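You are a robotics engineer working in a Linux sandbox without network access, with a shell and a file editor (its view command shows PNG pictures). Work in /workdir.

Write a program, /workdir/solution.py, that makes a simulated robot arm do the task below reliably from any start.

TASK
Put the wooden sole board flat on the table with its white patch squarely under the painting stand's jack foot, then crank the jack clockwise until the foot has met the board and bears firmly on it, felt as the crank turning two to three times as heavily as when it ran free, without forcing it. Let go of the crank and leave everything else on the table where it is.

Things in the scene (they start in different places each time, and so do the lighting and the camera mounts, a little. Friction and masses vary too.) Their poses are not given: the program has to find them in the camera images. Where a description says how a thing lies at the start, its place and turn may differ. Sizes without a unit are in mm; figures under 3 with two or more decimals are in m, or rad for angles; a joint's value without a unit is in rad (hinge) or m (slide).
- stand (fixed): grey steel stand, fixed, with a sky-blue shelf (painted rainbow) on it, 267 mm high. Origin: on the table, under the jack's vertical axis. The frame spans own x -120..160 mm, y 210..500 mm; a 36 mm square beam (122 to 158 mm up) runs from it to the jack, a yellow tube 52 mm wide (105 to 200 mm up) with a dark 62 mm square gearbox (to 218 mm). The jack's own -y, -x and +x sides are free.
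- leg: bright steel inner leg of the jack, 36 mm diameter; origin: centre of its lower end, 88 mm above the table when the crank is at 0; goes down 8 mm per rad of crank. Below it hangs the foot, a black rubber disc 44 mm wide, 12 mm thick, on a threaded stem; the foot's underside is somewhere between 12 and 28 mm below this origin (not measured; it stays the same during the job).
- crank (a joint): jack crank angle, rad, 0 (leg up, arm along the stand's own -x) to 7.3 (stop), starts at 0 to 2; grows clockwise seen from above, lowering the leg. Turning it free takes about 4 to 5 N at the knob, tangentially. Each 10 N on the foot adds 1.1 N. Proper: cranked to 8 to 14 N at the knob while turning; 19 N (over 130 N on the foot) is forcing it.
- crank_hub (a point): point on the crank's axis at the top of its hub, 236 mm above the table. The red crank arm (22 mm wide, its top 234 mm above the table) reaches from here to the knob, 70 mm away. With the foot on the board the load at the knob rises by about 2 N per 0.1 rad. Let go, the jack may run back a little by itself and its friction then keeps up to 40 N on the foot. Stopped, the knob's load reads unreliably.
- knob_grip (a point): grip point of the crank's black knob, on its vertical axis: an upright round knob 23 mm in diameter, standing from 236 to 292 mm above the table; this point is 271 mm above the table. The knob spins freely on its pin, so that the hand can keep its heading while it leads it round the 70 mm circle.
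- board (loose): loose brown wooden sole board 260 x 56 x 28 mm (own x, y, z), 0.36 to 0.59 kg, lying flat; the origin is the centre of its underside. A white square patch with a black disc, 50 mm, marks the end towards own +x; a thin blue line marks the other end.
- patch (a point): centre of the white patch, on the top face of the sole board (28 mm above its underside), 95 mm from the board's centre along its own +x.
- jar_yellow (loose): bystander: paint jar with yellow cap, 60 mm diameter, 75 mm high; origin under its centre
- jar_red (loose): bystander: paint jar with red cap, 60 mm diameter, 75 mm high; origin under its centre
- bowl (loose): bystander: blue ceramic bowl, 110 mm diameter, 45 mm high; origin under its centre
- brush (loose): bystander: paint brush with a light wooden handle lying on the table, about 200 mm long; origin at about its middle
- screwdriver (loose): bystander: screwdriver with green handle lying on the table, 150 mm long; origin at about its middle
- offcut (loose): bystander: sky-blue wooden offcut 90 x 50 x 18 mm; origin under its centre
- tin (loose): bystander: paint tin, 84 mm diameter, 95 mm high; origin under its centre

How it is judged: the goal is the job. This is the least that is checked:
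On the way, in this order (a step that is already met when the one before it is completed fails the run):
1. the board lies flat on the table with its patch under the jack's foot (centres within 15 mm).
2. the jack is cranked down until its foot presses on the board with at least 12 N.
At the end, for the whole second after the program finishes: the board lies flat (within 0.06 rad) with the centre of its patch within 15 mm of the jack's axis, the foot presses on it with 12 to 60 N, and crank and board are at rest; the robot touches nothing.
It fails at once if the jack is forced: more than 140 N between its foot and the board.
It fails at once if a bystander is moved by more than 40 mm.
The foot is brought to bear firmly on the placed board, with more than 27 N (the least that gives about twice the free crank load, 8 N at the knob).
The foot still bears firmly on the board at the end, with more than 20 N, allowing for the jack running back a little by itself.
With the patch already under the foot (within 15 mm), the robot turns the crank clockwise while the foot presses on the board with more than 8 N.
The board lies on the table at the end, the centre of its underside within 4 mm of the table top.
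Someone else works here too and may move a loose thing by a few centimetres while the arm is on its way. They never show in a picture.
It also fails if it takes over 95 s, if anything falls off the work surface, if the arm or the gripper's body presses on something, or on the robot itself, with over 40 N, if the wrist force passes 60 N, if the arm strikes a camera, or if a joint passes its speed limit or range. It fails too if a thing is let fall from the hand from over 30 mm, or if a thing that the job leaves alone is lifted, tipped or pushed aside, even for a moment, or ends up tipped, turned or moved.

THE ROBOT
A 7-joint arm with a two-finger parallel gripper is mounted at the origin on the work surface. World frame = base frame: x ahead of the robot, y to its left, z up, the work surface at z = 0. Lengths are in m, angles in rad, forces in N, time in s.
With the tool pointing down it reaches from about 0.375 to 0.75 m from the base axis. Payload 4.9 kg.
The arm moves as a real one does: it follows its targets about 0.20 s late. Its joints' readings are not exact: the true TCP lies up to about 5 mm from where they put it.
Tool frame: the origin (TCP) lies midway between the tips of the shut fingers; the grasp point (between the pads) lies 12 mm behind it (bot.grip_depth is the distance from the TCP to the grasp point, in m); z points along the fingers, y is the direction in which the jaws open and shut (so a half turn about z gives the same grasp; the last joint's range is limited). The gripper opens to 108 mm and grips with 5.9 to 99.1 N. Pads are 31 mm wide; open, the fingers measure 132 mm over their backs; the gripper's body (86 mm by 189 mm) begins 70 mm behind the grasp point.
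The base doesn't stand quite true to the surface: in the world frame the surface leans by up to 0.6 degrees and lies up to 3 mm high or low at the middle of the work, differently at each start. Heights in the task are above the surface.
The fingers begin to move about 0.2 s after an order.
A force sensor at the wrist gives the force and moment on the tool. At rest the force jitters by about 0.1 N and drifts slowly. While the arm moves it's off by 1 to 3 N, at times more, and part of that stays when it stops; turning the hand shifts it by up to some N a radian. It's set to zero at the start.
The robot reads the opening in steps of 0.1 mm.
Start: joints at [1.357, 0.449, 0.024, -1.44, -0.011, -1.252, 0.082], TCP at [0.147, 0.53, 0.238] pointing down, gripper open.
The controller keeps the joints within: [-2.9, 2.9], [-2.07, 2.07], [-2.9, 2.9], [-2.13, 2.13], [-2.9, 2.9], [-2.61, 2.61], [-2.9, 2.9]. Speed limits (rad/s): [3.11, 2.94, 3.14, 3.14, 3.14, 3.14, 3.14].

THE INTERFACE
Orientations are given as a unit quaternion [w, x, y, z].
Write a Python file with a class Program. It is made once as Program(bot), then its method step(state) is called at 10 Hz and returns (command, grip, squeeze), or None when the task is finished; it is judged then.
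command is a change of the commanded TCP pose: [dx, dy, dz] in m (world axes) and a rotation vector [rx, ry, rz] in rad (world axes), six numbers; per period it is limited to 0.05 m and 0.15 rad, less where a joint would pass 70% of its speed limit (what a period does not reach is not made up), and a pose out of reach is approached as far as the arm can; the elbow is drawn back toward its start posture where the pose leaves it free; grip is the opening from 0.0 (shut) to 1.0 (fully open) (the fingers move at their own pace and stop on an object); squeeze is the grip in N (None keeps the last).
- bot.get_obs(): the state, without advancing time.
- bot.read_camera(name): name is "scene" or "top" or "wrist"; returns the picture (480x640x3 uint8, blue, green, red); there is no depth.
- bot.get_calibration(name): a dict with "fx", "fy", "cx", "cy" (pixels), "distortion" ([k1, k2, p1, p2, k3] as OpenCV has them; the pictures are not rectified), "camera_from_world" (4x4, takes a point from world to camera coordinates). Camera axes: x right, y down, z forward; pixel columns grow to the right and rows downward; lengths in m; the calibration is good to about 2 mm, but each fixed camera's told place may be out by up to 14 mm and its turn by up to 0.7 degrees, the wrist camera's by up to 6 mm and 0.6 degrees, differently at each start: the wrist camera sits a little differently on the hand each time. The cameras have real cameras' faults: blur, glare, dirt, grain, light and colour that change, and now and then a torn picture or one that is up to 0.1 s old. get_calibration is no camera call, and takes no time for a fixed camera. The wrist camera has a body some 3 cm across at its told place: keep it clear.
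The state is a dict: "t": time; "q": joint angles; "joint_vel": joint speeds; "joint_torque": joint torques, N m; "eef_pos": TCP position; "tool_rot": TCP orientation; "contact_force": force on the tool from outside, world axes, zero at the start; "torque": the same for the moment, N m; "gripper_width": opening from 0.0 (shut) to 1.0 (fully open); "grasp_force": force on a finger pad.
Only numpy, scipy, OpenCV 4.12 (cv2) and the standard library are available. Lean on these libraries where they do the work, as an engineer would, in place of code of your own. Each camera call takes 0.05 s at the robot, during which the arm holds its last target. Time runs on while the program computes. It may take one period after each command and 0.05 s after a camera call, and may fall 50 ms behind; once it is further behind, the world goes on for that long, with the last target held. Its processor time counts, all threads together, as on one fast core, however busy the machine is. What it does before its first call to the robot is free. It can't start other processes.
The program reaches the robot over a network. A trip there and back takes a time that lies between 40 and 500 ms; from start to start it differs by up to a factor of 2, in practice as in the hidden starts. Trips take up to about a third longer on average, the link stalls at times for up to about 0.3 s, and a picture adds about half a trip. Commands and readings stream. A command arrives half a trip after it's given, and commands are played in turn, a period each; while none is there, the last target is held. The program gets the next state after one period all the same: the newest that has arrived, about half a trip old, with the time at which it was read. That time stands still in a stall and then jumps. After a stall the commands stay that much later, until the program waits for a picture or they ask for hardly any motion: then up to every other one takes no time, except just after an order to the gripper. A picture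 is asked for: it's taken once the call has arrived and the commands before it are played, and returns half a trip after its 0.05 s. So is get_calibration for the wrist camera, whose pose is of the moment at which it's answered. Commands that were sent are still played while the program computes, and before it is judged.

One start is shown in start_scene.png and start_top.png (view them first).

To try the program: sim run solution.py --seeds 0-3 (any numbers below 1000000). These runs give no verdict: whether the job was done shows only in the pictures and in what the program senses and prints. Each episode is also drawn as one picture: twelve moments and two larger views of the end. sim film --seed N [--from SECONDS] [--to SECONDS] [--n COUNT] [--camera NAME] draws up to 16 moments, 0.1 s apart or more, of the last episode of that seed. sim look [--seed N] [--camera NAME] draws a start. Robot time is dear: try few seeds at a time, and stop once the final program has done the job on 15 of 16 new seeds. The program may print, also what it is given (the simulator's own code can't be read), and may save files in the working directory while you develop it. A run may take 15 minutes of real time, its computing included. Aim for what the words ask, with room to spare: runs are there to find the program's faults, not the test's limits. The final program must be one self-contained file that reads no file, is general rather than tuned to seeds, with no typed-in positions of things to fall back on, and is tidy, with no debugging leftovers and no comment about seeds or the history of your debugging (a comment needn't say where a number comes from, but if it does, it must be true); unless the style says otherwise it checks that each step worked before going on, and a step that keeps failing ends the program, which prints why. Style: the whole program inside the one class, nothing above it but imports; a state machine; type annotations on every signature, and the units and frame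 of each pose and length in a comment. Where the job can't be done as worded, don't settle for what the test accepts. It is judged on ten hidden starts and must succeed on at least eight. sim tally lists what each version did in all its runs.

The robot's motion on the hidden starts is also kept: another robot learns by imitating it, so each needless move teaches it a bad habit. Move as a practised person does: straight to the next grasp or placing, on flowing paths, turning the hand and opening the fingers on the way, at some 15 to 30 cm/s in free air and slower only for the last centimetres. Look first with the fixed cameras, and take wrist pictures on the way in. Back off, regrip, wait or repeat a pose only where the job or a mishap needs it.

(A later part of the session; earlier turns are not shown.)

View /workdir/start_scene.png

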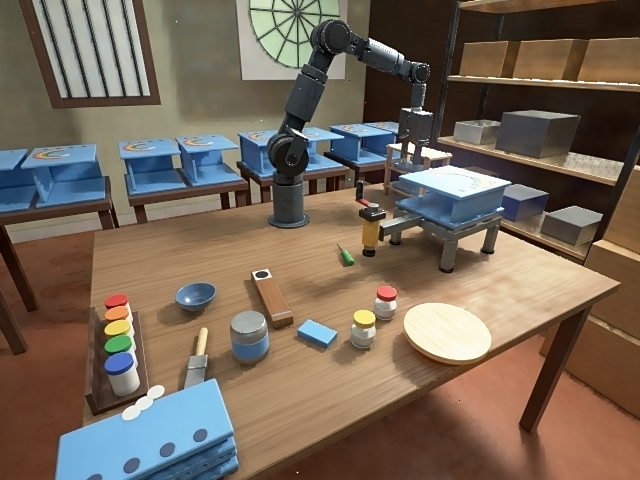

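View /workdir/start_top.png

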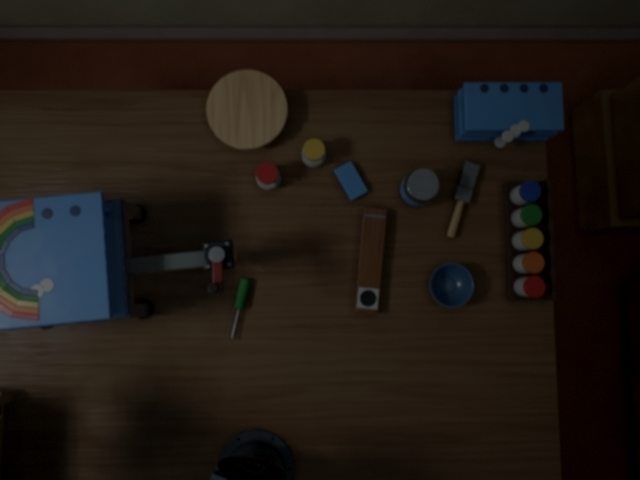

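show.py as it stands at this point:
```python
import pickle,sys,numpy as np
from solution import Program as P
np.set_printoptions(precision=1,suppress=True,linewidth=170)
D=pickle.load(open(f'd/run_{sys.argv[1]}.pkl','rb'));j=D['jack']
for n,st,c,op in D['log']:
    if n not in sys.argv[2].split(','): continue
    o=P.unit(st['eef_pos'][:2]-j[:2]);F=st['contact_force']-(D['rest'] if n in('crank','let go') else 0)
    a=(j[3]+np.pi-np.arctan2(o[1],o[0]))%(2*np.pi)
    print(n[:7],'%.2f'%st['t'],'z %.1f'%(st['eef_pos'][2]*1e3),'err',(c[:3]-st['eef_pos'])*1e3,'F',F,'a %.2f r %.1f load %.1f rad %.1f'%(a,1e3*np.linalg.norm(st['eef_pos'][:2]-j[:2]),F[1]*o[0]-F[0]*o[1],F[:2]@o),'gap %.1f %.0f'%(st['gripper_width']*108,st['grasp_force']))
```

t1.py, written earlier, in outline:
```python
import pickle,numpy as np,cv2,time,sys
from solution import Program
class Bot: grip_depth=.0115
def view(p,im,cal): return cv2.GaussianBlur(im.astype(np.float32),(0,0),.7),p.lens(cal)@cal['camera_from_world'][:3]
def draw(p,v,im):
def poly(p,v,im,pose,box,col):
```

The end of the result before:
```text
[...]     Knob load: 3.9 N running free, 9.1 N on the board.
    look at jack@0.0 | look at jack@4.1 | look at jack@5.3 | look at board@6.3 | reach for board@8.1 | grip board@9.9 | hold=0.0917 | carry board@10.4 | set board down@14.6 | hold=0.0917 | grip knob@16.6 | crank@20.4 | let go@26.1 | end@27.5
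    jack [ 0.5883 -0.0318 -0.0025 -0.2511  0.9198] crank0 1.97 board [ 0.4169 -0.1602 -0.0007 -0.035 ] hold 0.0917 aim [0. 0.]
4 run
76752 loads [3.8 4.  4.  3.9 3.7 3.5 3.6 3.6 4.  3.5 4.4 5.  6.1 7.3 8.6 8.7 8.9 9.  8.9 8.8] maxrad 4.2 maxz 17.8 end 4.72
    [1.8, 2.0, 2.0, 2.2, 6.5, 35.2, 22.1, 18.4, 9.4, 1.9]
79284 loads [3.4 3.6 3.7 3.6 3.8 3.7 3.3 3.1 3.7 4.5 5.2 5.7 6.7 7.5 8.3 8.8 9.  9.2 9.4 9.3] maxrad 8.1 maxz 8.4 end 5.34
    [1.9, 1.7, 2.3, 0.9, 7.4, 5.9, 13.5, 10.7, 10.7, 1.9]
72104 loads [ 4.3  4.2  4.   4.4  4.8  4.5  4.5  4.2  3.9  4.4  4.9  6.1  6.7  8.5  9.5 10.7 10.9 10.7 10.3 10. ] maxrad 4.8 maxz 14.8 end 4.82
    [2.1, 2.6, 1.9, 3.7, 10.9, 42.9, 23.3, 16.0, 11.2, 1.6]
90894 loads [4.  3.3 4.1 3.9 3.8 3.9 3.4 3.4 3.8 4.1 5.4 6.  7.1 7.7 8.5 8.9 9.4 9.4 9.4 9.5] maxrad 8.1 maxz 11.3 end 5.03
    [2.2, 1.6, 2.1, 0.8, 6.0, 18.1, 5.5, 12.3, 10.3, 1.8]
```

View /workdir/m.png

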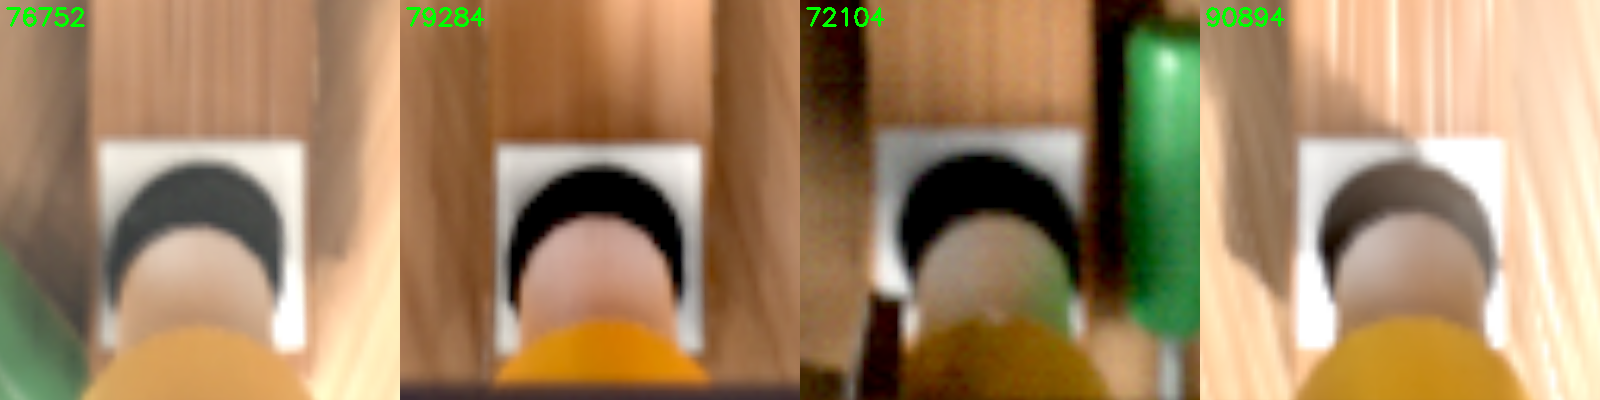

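```bash
cd /workdir; python3 show.py 76752 "set board down,grip knob" | cut -c1-120 | head -75; python3 show.py 72104 "carry board,set board down"| cut -c1-120 | tail -48
cat > t3.py <<'E'
from t1 import *
D=pickle.load(open(f'd/run_{sys.argv[1]}.pkl','rb'));p=Program(Bot());o=[]
for n,c,im,M,ob in D['pics']:
    if n=='look at jack':
        p.share=None;v=(cv2.GaussianBlur(im.astype(np.float32),(0,0),.7),M);print(p.find_jack(v,D['jack']),p.score,p.share);o.append(im[:260,120:520])
cv2.imwrite('m.png',np.vstack([np.hstack(o[i:i+2]) for i in range(0,len(o),2)]))
E
python3 t3.py 90894
```

View /workdir/m.png

```text
set boa 12.67 z 23.0 err [-1.   1.4 -1. ] F [-0.5 -0.  -4.6] a 3.84 r 101.8 load -0.4 rad -0.2 gap 55.8 80
set boa 12.77 z 22.8 err [-0.6  0.4 -1.7] F [-0.3  0.  -4.7] a 3.84 r 100.7 load -0.2 rad -0.1 gap 55.8 80
set boa 12.87 z 22.7 err [-0.3  0.  -2.4] F [-0.6  0.  -4.5] a 3.84 r 100.3 load -0.5 rad -0.2 gap 55.8 80
set boa 12.97 z 22.4 err [-0.2  0.1 -2.8] F [-0.5 -0.2 -4.7] a 3.84 r 100.3 load -0.5 rad 0.0 gap 55.8 80
set boa 13.07 z 21.8 err [-0.1  0.1 -3.1] F [-0.2 -0.1 -5. ] a 3.84 r 100.3 load -0.2 rad 0.0 gap 55.8 80
set boa 13.18 z 21.0 err [-0.1  0.1 -3.1] F [-0.4 -0.3 -4.7] a 3.84 r 100.2 load -0.5 rad 0.1 gap 55.8 80
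set boa 13.28 z 20.3 err [-0.1  0.1 -3.1] F [-0.4  0.1 -4.6] a 3.84 r 100.2 load -0.3 rad -0.3 gap 55.8 80
set boa 13.38 z 19.6 err [-0.1  0.1 -3.2] F [-0.2 -0.2 -4.9] a 3.84 r 100.2 load -0.3 rad 0.1 gap 55.8 80
set boa 13.47 z 19.0 err [-0.2  0.1 -3.4] F [-0.5 -0.2 -4.7] a 3.84 r 100.2 load -0.6 rad 0.0 gap 55.8 80
set boa 13.57 z 18.3 err [-0.3  0.  -3.5] F [-0.5 -0.2 -4.9] a 3.84 r 100.2 load -0.6 rad -0.0 gap 55.8 80
set boa 13.67 z 17.7 err [-0.4  0.  -3.7] F [-0.1 -0.1 -4.8] a 3.84 r 100.2 load -0.1 rad 0.1 gap 55.8 80
set boa 13.76 z 17.0 err [-0.4  0.  -3.8] F [-0.1 -0.2 -5.1] a 3.84 r 100.3 load -0.2 rad 0.1 gap 55.8 80
set boa 13.87 z 16.0 err [-0.3  0.1  0. ] F [ 0.2 -0.9 -1.4] a 3.84 r 100.3 load -0.2 rad 0.9 gap 55.8 80
set boa 13.97 z 15.4 err [-0.4  0.2  0.6] F [-3.1  1.5 20.8] a 3.84 r 100.4 load -2.3 rad -2.5 gap 55.8 80
set boa 14.07 z 15.4 err [-0.4  0.2  0.6] F [-6.7  4.1 34.3] a 3.84 r 100.4 load -4.7 rad -6.3 gap 55.8 80
set boa 14.17 z 15.4 err [-0.4  0.2  0.6] F [-1.6  0.4 12. ] a 3.84 r 100.4 load -1.4 rad -1.0 gap 55.8 80
set boa 14.27 z 15.5 err [-0.4  0.2  0.5] F [ 0.4 -0.7  3. ] a 3.84 r 100.4 load 0.1 rad 0.8 gap 55.8 80
set boa 14.37 z 15.4 err [-0.1  0.1  0.6] F [ 0.  -0.1 -0.2] a 3.84 r 100.2 load -0.0 rad 0.1 gap 63.0 0
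grip kn 14.47 z 15.5 err [0.1 0.1 3.4] F [-0.2 -0.  -0.1] a 3.84 r 100.1 load -0.2 rad -0.1 gap 73.6 0
grip kn 14.76 z 16.0 err [-0.  -0.  11.3] F [-0.1  0.  -0.1] a 3.84 r 100.1 load -0.1 rad -0.0 gap 76.0 0
grip kn 14.86 z 16.2 err [-0.1  0.1 25.2] F [-0.3  0.1 -0.2] a 3.84 r 100.2 load -0.2 rad -0.2 gap 76.0 0
grip kn 14.95 z 17.5 err [ 0.2  0.  43.5] F [-0.3 -0.3 -0.5] a 3.84 r 100.1 load -0.4 rad 0.2 gap 76.0 0
grip kn 15.05 z 22.1 err [ 1.1 -0.2 64.1] F [-0.6  0.1 -0.7] a 3.85 r 99.5 load -0.5 rad -0.3 gap 76.0 0
grip kn 15.13 z 30.1 err [ 0.7 -0.3 83.3] F [-0.4  0.1 -0.3] a 3.85 r 99.5 load -0.3 rad -0.3 gap 76.0 0
grip kn 15.26 z 49.1 err [ 0.2 -0.2 91.4] F [-1.5  0.4 -1.2] a 3.84 r 99.9 load -1.2 rad -0.9 gap 76.0 0
grip kn 15.36 z 69.7 err [-0.2 -0.1 97.9] F [-0.9  1.   0.2] a 3.84 r 100.1 load -0.5 rad -1.3 gap 76.0 0
grip kn 15.46 z 93.5 err [0. 0. 0.] F [  7.6 -18.3  -9.8] a 3.83 r 102.6 load 0.1 rad 19.8 gap 76.0 0
grip kn 15.56 z 119.5 err [  0.2   0.3 -26. ] F [ 1.5 -5.   0.5] a 3.83 r 102.8 load -0.5 rad 5.2 gap 76.0 0
grip kn 15.66 z 143.3 err [ -0.1  -1.  -49.7] F [-0.3  0.6  4.8] a 3.82 r 101.7 load -0.1 rad -0.6 gap 76.0 0
grip kn 15.75 z 141.5 err [ -2.9  -0.5 -48. ] F [0.3 0.5 2.7] a 3.80 r 103.3 load 0.5 rad -0.3 gap 76.0 0
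grip kn 15.85 z 125.4 err [  1.1  -1.1 -31.9] F [-0.9  0.5 -0.9] a 3.83 r 101.2 load -0.6 rad -0.8 gap 76.0 0
grip kn 15.96 z 118.3 err [  1.3  -0.1 -24.8] F [ 1.9 -3.8  3. ] a 3.84 r 102.1 load 0.3 rad 4.3 gap 76.0 0
grip kn 16.05 z 117.4 err [  0.9   0.2 -21. ] F [ 1.5 -5.6  1.8] a 3.84 r 102.5 load -0.7 rad 5.8 gap 76.0 0
grip kn 16.16 z 116.7 err [  0.7   0.2 -12.4] F [ 1.7 -5.9  1.9] a 3.84 r 102.6 load -0.6 rad 6.2 gap 76.0 0
grip kn 16.26 z 116.6 err [0.7 0.2 1.3] F [ 1.9 -6.   0.6] a 3.84 r 102.6 load -0.5 rad 6.2 gap 76.0 0
grip kn 16.34 z 117.1 err [ 0.7  0.2 19.7] F [ 3.1 -6.6 -1.9] a 3.84 r 102.6 load 0.5 rad 7.3 gap 76.0 0
grip kn 16.43 z 119.7 err [ 1.9 -0.5 41.4] F [-0.4  0.1 -0.8] a 3.84 r 101.5 load -0.3 rad -0.3 gap 76.0 0
grip kn 16.56 z 130.7 err [ 1.8 -1.3 57. ] F [-0.4 -0.7 -0.8] a 3.84 r 100.7 load -0.6 rad 0.5 gap 76.0 0
grip kn 16.66 z 145.7 err [ 1.1 -1.2 68.6] F [-0.1 -0.2 -1.2] a 3.83 r 101.1 load -0.1 rad 0.2 gap 76.0 0
grip kn 16.75 z 163.4 err [ 0.8 -1.2 77.5] F [-1.1 -0.7  0. ] a 3.83 r 101.2 load -1.3 rad 0.2 gap 76.0 0
grip kn 16.79 z 172.6 err [ 0.6 -1.2 94.8] F [-0.8 -0.6 -0.8] a 3.83 r 101.3 load -0.9 rad 0.3 gap 76.0 0
grip kn 16.94 z 209.9 err [-0.  -1.1 81.9] F [-0.4 -0.4  0.3] a 3.82 r 101.6 load -0.5 rad 0.2 gap 76.0 0
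grip kn 17.06 z 239.9 err [-0.5 -1.1 70.7] F [0.5 0.8 0.9] a 3.82 r 101.8 load 0.7 rad -0.5 gap 76.0 0
grip kn 17.13 z 257.4 err [-0.3 -1.  66.7] F [-1.   0.1 -1. ] a 3.82 r 101.8 load -0.9 rad -0.4 gap 76.0 0
grip kn 17.19 z 271.1 err [-0.1 -1.1 61.1] F [-1.2 -0.6 -0.2] a 3.82 r 101.7 load -1.3 rad 0.1 gap 76.0 0
grip kn 17.35 z 308.3 err [-0.4 -1.  26.7] F [-0.5  1.3  0.1] a 3.82 r 101.8 load 0.0 rad -1.4 gap 76.0 0
grip kn 17.44 z 326.3 err [-0.3 -1.   8.7] F [-0.5  0.  -0.6] a 3.82 r 101.8 load -0.4 rad -0.2 gap 76.0 0
grip kn 17.53 z 340.1 err [-0.2 -0.9 -5.1] F [-0.   0.5  1. ] a 3.82 r 101.8 load 0.2 rad -0.5 gap 76.0 0
grip kn 17.66 z 352.0 err [ -0.2   1.6 -18.1] F [-0.8 -0.3  0.7] a 3.83 r 101.7 load -0.8 rad 0.0 gap 76.0 0
grip kn 18.02 z 358.6 err [ -0.5   9.1 -28.1] F [-0.4 -0.3  0.1] a 3.83 r 101.7 load -0.4 rad 0.1 gap 76.0 0
grip kn 18.12 z 358.8 err [ -2.   21.2 -34. ] F [-0.4 -0.1 -0. ] a 3.83 r 101.7 load -0.4 rad -0.1 gap 76.0 0
grip kn 18.21 z 358.8 err [ -3.9  37.6 -41.9] F [-0.  -0.6  0.5] a 3.83 r 101.1 load -0.3 rad 0.5 gap 76.0 0
grip kn 18.32 z 356.6 err [ -6.   55.6 -49.8] F [ 0.3 -0.6  0.5] a 3.82 r 97.3 load 0.0 rad 0.6 gap 76.0 0
grip kn 18.43 z 351.9 err [ -7.8  69.3 -56.2] F [ 0.  -0.4  1. ] a 3.79 r 87.5 load -0.1 rad 0.4 gap 76.0 0
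grip kn 18.52 z 346.2 err [ -9.4  79.6 -61.2] F [ 0.3  0.2 -1.3] a 3.73 r 75.6 load 0.4 rad -0.0 gap 76.0 0
grip kn 18.62 z 338.8 err [-11.   81.3 -62.5] F [-0.8 -0.8  0.2] a 3.63 r 60.6 load -1.2 rad 0.2 gap 76.0 0
grip kn 18.73 z 328.4 err [-12.1  71.2 -58.7] F [0.9 0.1 0.3] a 3.37 r 41.2 load 0.7 rad 0.6 gap 76.0 0
grip kn 18.82 z 318.2 err [-12.7  57.6 -53.2] F [ 0.5  1.  -0.8] a 2.82 r 28.4 load 1.1 rad 0.3 gap 76.0 0
grip kn 18.92 z 309.3 err [-12.9  46.3 -48.6] F [-0.2  0.6 -0.5] a 2.13 r 28.9 load 0.6 rad 0.1 gap 76.0 0
grip kn 18.97 z 305.0 err [-13.6  43.6 -47.7] F [-0.2  1.  -0.8] a 1.86 r 33.1 load 0.9 rad 0.6 gap 76.0 0
grip kn 18.97 z 305.0 err [-14.6  46.  -49. ] F [-0.2  1.  -0.8] a 1.86 r 33.1 load 0.9 rad 0.6 gap 76.0 0
grip kn 19.23 z 289.2 err [ -5.6  15.3 -33.2] F [-0.3  0.2  0. ] a 1.33 r 56.0 load 0.4 rad 0.1 gap 76.0 0
grip kn 19.33 z 285.9 err [ -3.5   9.5 -29.9] F [-0.3 -0.3 -0.1] a 1.28 r 61.2 load 0.2 rad -0.4 gap 76.0 0
grip kn 19.43 z 283.3 err [ -1.7   5.2 -27.3] F [-0.4  0.  -0.9] a 1.24 r 65.1 load 0.4 rad -0.0 gap 76.0 0
grip kn 19.52 z 281.4 err [ -0.3   1.7 -25.4] F [-0.6 -0.1 -0.3] a 1.21 r 68.4 load 0.6 rad -0.1 gap 76.0 0
grip kn 19.62 z 280.7 err [  0.1  -0.  -24.7] F [-0.9  0.   0. ] a 1.20 r 70.0 load 0.8 rad -0.1 gap 76.0 0
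grip kn 19.73 z 280.5 err [  0.3  -0.1 -24.5] F [-0.6 -0.3  0.1] a 1.20 r 70.1 load 0.6 rad -0.3 gap 76.0 0
grip kn 19.83 z 280.5 err [  0.4  -0.1 -24.6] F [-0.4 -0.2 -0. ] a 1.19 r 70.0 load 0.4 rad -0.3 gap 76.0 0
grip kn 19.93 z 280.6 err [  0.6  -0.3 -24.6] F [-0.4 -0.1 -0.1] a 1.19 r 70.2 load 0.3 rad -0.2 gap 76.0 0
grip kn 20.03 z 280.4 err [  0.8  -0.4 -24.4] F [-0.4 -0.1 -0. ] a 1.19 r 70.3 load 0.4 rad -0.1 gap 76.0 0
grip kn 20.12 z 280.1 err [  0.9  -0.4 -24.1] F [-0.4 -0.1 -0.2] a 1.19 r 70.3 load 0.4 rad -0.2 gap 76.0 0
grip kn 20.23 z 280.0 err [  0.9  -0.5 -24.1] F [-0.3  0.1 -0.3] a 1.19 r 70.4 load 0.4 rad 0.1 gap 76.0 0
grip kn 20.33 z 280.1 err [  0.7  -0.6 -24.1] F [-0.4 -0.2 -0.2] a 1.19 r 70.5 load 0.4 rad -0.3 gap 76.0 0
grip kn 20.43 z 280.1 err [  0.6  -0.6 -24.1] F [-0.5 -0.2 -0.2] a 1.19 r 70.5 load 0.5 rad -0.2 gap 76.0 0
grip kn 20.52 z 280.1 err [  0.6  -0.6 -24.1] F [-0.5 -0.1 -0.3] a 1.19 r 70.5 load 0.5 rad -0.2 gap 76.0 0
carry b 12.09 z 25.1 err [-37.4   2.1  -1.5] F [ 0.1  0.7 -5.8] a 2.85 r 158.8 load 0.7 rad 0.0 gap 55.8 80
carry b 12.19 z 24.9 err [-40.9   2.1  -1.3] F [ 0.3 -0.3 -6.4] a 2.85 r 153.4 load -0.3 rad 0.3 gap 55.8 80
carry b 12.29 z 24.6 err [-43.6   2.2  -1. ] F [ 0.4  0.2 -6. ] a 2.84 r 147.2 load 0.2 rad 0.4 gap 55.8 80
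carry b 12.40 z 24.2 err [-42.8   2.3  -0.6] F [-0.   0.2 -5.8] a 2.84 r 138.5 load 0.2 rad -0.0 gap 55.8 80
carry b 12.48 z 24.2 err [-38.6   2.   -0.6] F [ 0.4 -0.  -5.7] a 2.84 r 131.3 load -0.0 rad 0.4 gap 55.8 80
carry b 12.59 z 24.2 err [-29.2   1.4  -0.6] F [ 0.4  0.4 -6.2] a 2.84 r 121.9 load 0.4 rad 0.4 gap 55.8 80
carry b 12.68 z 24.2 err [-21.9   1.   -0.6] F [ 0.2 -0.4 -5.9] a 2.83 r 114.6 load -0.4 rad 0.2 gap 55.8 80
carry b 12.78 z 24.1 err [-12.5   0.5  -0.5] F [-0.4  0.3 -5.9] a 2.83 r 105.3 load 0.3 rad -0.4 gap 55.8 80
carry b 12.89 z 24.3 err [-5.3  0.1 -0.7] F [-0.3  0.1 -5.6] a 2.83 r 98.1 load 0.1 rad -0.3 gap 55.8 80
carry b 12.98 z 24.3 err [-2.4 -0.2 -0.7] F [ 0.9  0.3 -6.1] a 2.82 r 95.1 load 0.3 rad 0.9 gap 55.8 80
carry b 13.09 z 24.5 err [-2.6 -0.2 -0.9] F [ 7.3 -1.  -4.6] a 2.82 r 95.4 load -1.0 rad 7.3 gap 55.8 80
carry b 13.19 z 24.6 err [-2.8 -0.1 -1. ] F [ 8.9 -0.3 -4.8] a 2.82 r 95.5 load -0.3 rad 8.9 gap 55.8 80
carry b 13.29 z 24.6 err [-2.8 -0.1 -1. ] F [ 9.6 -0.7 -4.4] a 2.82 r 95.5 load -0.7 rad 9.6 gap 55.8 80
carry b 13.40 z 24.6 err [-2.8 -0.1 -1. ] F [ 9.8 -0.6 -4.4] a 2.82 r 95.5 load -0.6 rad 9.8 gap 55.8 80
carry b 13.49 z 24.6 err [-2.8 -0.1 -1. ] F [ 9.8 -0.6 -4.3] a 2.82 r 95.5 load -0.6 rad 9.8 gap 55.8 80
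carry b 13.60 z 24.6 err [-2.8 -0.1 -1. ] F [ 9.8 -0.6 -4.5] a 2.82 r 95.5 load -0.6 rad 9.8 gap 55.8 80
carry b 13.70 z 24.6 err [-2.8 -0.1 -1. ] F [ 9.9 -0.6 -4.4] a 2.82 r 95.5 load -0.6 rad 9.9 gap 55.8 80
carry b 13.80 z 24.6 err [-2.8 -0.1 -1.1] F [ 9.8 -0.6 -4.5] a 2.82 r 95.5 load -0.6 rad 9.8 gap 55.8 80
carry b 13.89 z 24.6 err [-2.8 -0.2 -1.1] F [ 9.8 -0.6 -4.4] a 2.82 r 95.6 load -0.6 rad 9.8 gap 55.8 80
carry b 14.00 z 24.6 err [-2.8 -0.1 -1. ] F [10.  -0.7 -4.4] a 2.82 r 95.5 load -0.7 rad 10.0 gap 55.8 80
carry b 14.10 z 24.6 err [-2.8 -0.1 -1. ] F [ 9.8 -0.5 -4.4] a 2.82 r 95.5 load -0.5 rad 9.8 gap 55.8 80
carry b 14.20 z 24.6 err [-2.8 -0.1 -1.1] F [ 9.8 -0.5 -4.4] a 2.82 r 95.5 load -0.5 rad 9.8 gap 55.8 80
carry b 14.28 z 24.6 err [-2.8 -0.1 -1. ] F [10.  -0.5 -4.4] a 2.82 r 95.5 load -0.5 rad 10.0 gap 55.8 80
carry b 14.39 z 24.6 err [-2.8 -0.1 -1. ] F [10.  -0.8 -4.4] a 2.82 r 95.5 load -0.8 rad 10.0 gap 55.8 80
carry b 14.49 z 24.6 err [-2.8 -0.1 -1.1] F [ 9.9 -0.6 -4.4] a 2.82 r 95.5 load -0.6 rad 9.9 gap 55.8 80
set boa 14.60 z 24.6 err [ 0.   0.  -0.8] F [ 9.9 -0.6 -4.4] a 2.82 r 95.5 load -0.6 rad 9.9 gap 55.8 80
set boa 14.69 z 24.6 err [-0.  -0.  -1.6] F [ 9.9 -0.6 -4.5] a 2.82 r 95.6 load -0.6 rad 9.9 gap 55.8 80
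set boa 14.79 z 24.6 err [-0.  -0.  -2.4] F [ 9.9 -0.6 -4.4] a 2.82 r 95.5 load -0.6 rad 9.9 gap 55.8 80
set boa 14.79 z 24.6 err [-0.  -0.  -3.2] F [ 9.9 -0.6 -4.4] a 2.82 r 95.5 load -0.6 rad 9.9 gap 55.8 80
set boa 15.00 z 24.5 err [ 0.   0.1 -3.9] F [ 9.3 -1.2 -3.3] a 2.83 r 95.5 load -1.1 rad 9.3 gap 55.8 80
set boa 15.07 z 24.4 err [ 0.   0.2 -4.5] F [ 8.9 -1.5 -3.3] a 2.83 r 95.5 load -1.5 rad 8.9 gap 55.8 80
set boa 15.20 z 24.0 err [-0.   0.2 -4.9] F [ 8.1 -1.8 -3.4] a 2.83 r 95.6 load -1.8 rad 8.2 gap 55.8 80
set boa 15.29 z 23.3 err [ 0.   0.3 -5.1] F [ 8.2 -2.3 -3.3] a 2.83 r 95.5 load -2.3 rad 8.2 gap 55.8 80
set boa 15.30 z 23.2 err [ 0.   0.3 -5.8] F [ 8.2 -2.2 -3.3] a 2.83 r 95.5 load -2.2 rad 8.2 gap 55.8 80
set boa 15.30 z 23.2 err [ 0.   0.3 -6.6] F [ 8.2 -2.2 -3.3] a 2.83 r 95.5 load -2.2 rad 8.2 gap 55.8 80
set boa 15.60 z 20.8 err [ 0.   0.4 -5. ] F [ 8.3 -2.6 -3.4] a 2.83 r 95.5 load -2.6 rad 8.3 gap 55.8 80
set boa 15.70 z 20.3 err [ 0.   0.4 -5.3] F [ 8.  -2.5 -3.1] a 2.83 r 95.5 load -2.5 rad 8.0 gap 55.8 80
set boa 15.79 z 19.9 err [ 0.   0.4 -5.6] F [ 8.  -2.5 -3.2] a 2.83 r 95.5 load -2.5 rad 8.0 gap 55.8 80
set boa 15.90 z 19.1 err [ 0.   0.4 -5.7] F [ 8.  -2.2 -3.2] a 2.83 r 95.5 load -2.2 rad 8.0 gap 55.8 80
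set boa 15.99 z 18.5 err [-0.   0.4 -5.8] F [ 8.2 -2.3 -2.7] a 2.83 r 95.5 load -2.3 rad 8.2 gap 55.8 80
set boa 16.09 z 17.8 err [-0.   0.4  0. ] F [ 7.9 -1.8  0.4] a 2.83 r 95.6 load -1.8 rad 8.0 gap 55.8 80
set boa 16.18 z 17.7 err [-0.   0.4  0.1] F [ 4.2 -1.7 13.7] a 2.83 r 95.6 load -1.7 rad 4.2 gap 55.8 80
set boa 16.29 z 17.7 err [-0.   0.4  0.2] F [ 0.7 -1.8 24.5] a 2.83 r 95.6 load -1.8 rad 0.7 gap 55.8 80
set boa 16.39 z 17.7 err [-0.1  0.4  0.2] F [-2.3 -1.9 34.9] a 2.83 r 95.6 load -1.9 rad -2.3 gap 55.8 80
set boa 16.50 z 17.6 err [-0.1  0.4  0.2] F [-4.8 -1.7 42.6] a 2.83 r 95.6 load -1.7 rad -4.8 gap 55.8 80
set boa 16.60 z 17.7 err [-0.   0.4  0.1] F [ 1.5 -2.2 16.7] a 2.83 r 95.6 load -2.2 rad 1.5 gap 55.8 80
set boa 16.69 z 17.8 err [-0.   0.3  0.1] F [ 5.5 -2.3  4.2] a 2.83 r 95.6 load -2.3 rad 5.5 gap 55.8 80
set boa 16.77 z 17.7 err [-0.   0.3  0.1] F [ 6.2 -1.9 -0. ] a 2.83 r 95.5 load -1.9 rad 6.2 gap 60.3 0
None 0.5188604502384373 0.3125
None 0.5367911083578032 0.2890625
None 0.6760791174873427 0.3671875
None 0.6903615373721563 0.46875
None 0.7209341359605176 0.40625
[ 0.588 -0.032 -0.003 -0.251  0.92 ] 0.7535842268623384 0.6171875
```

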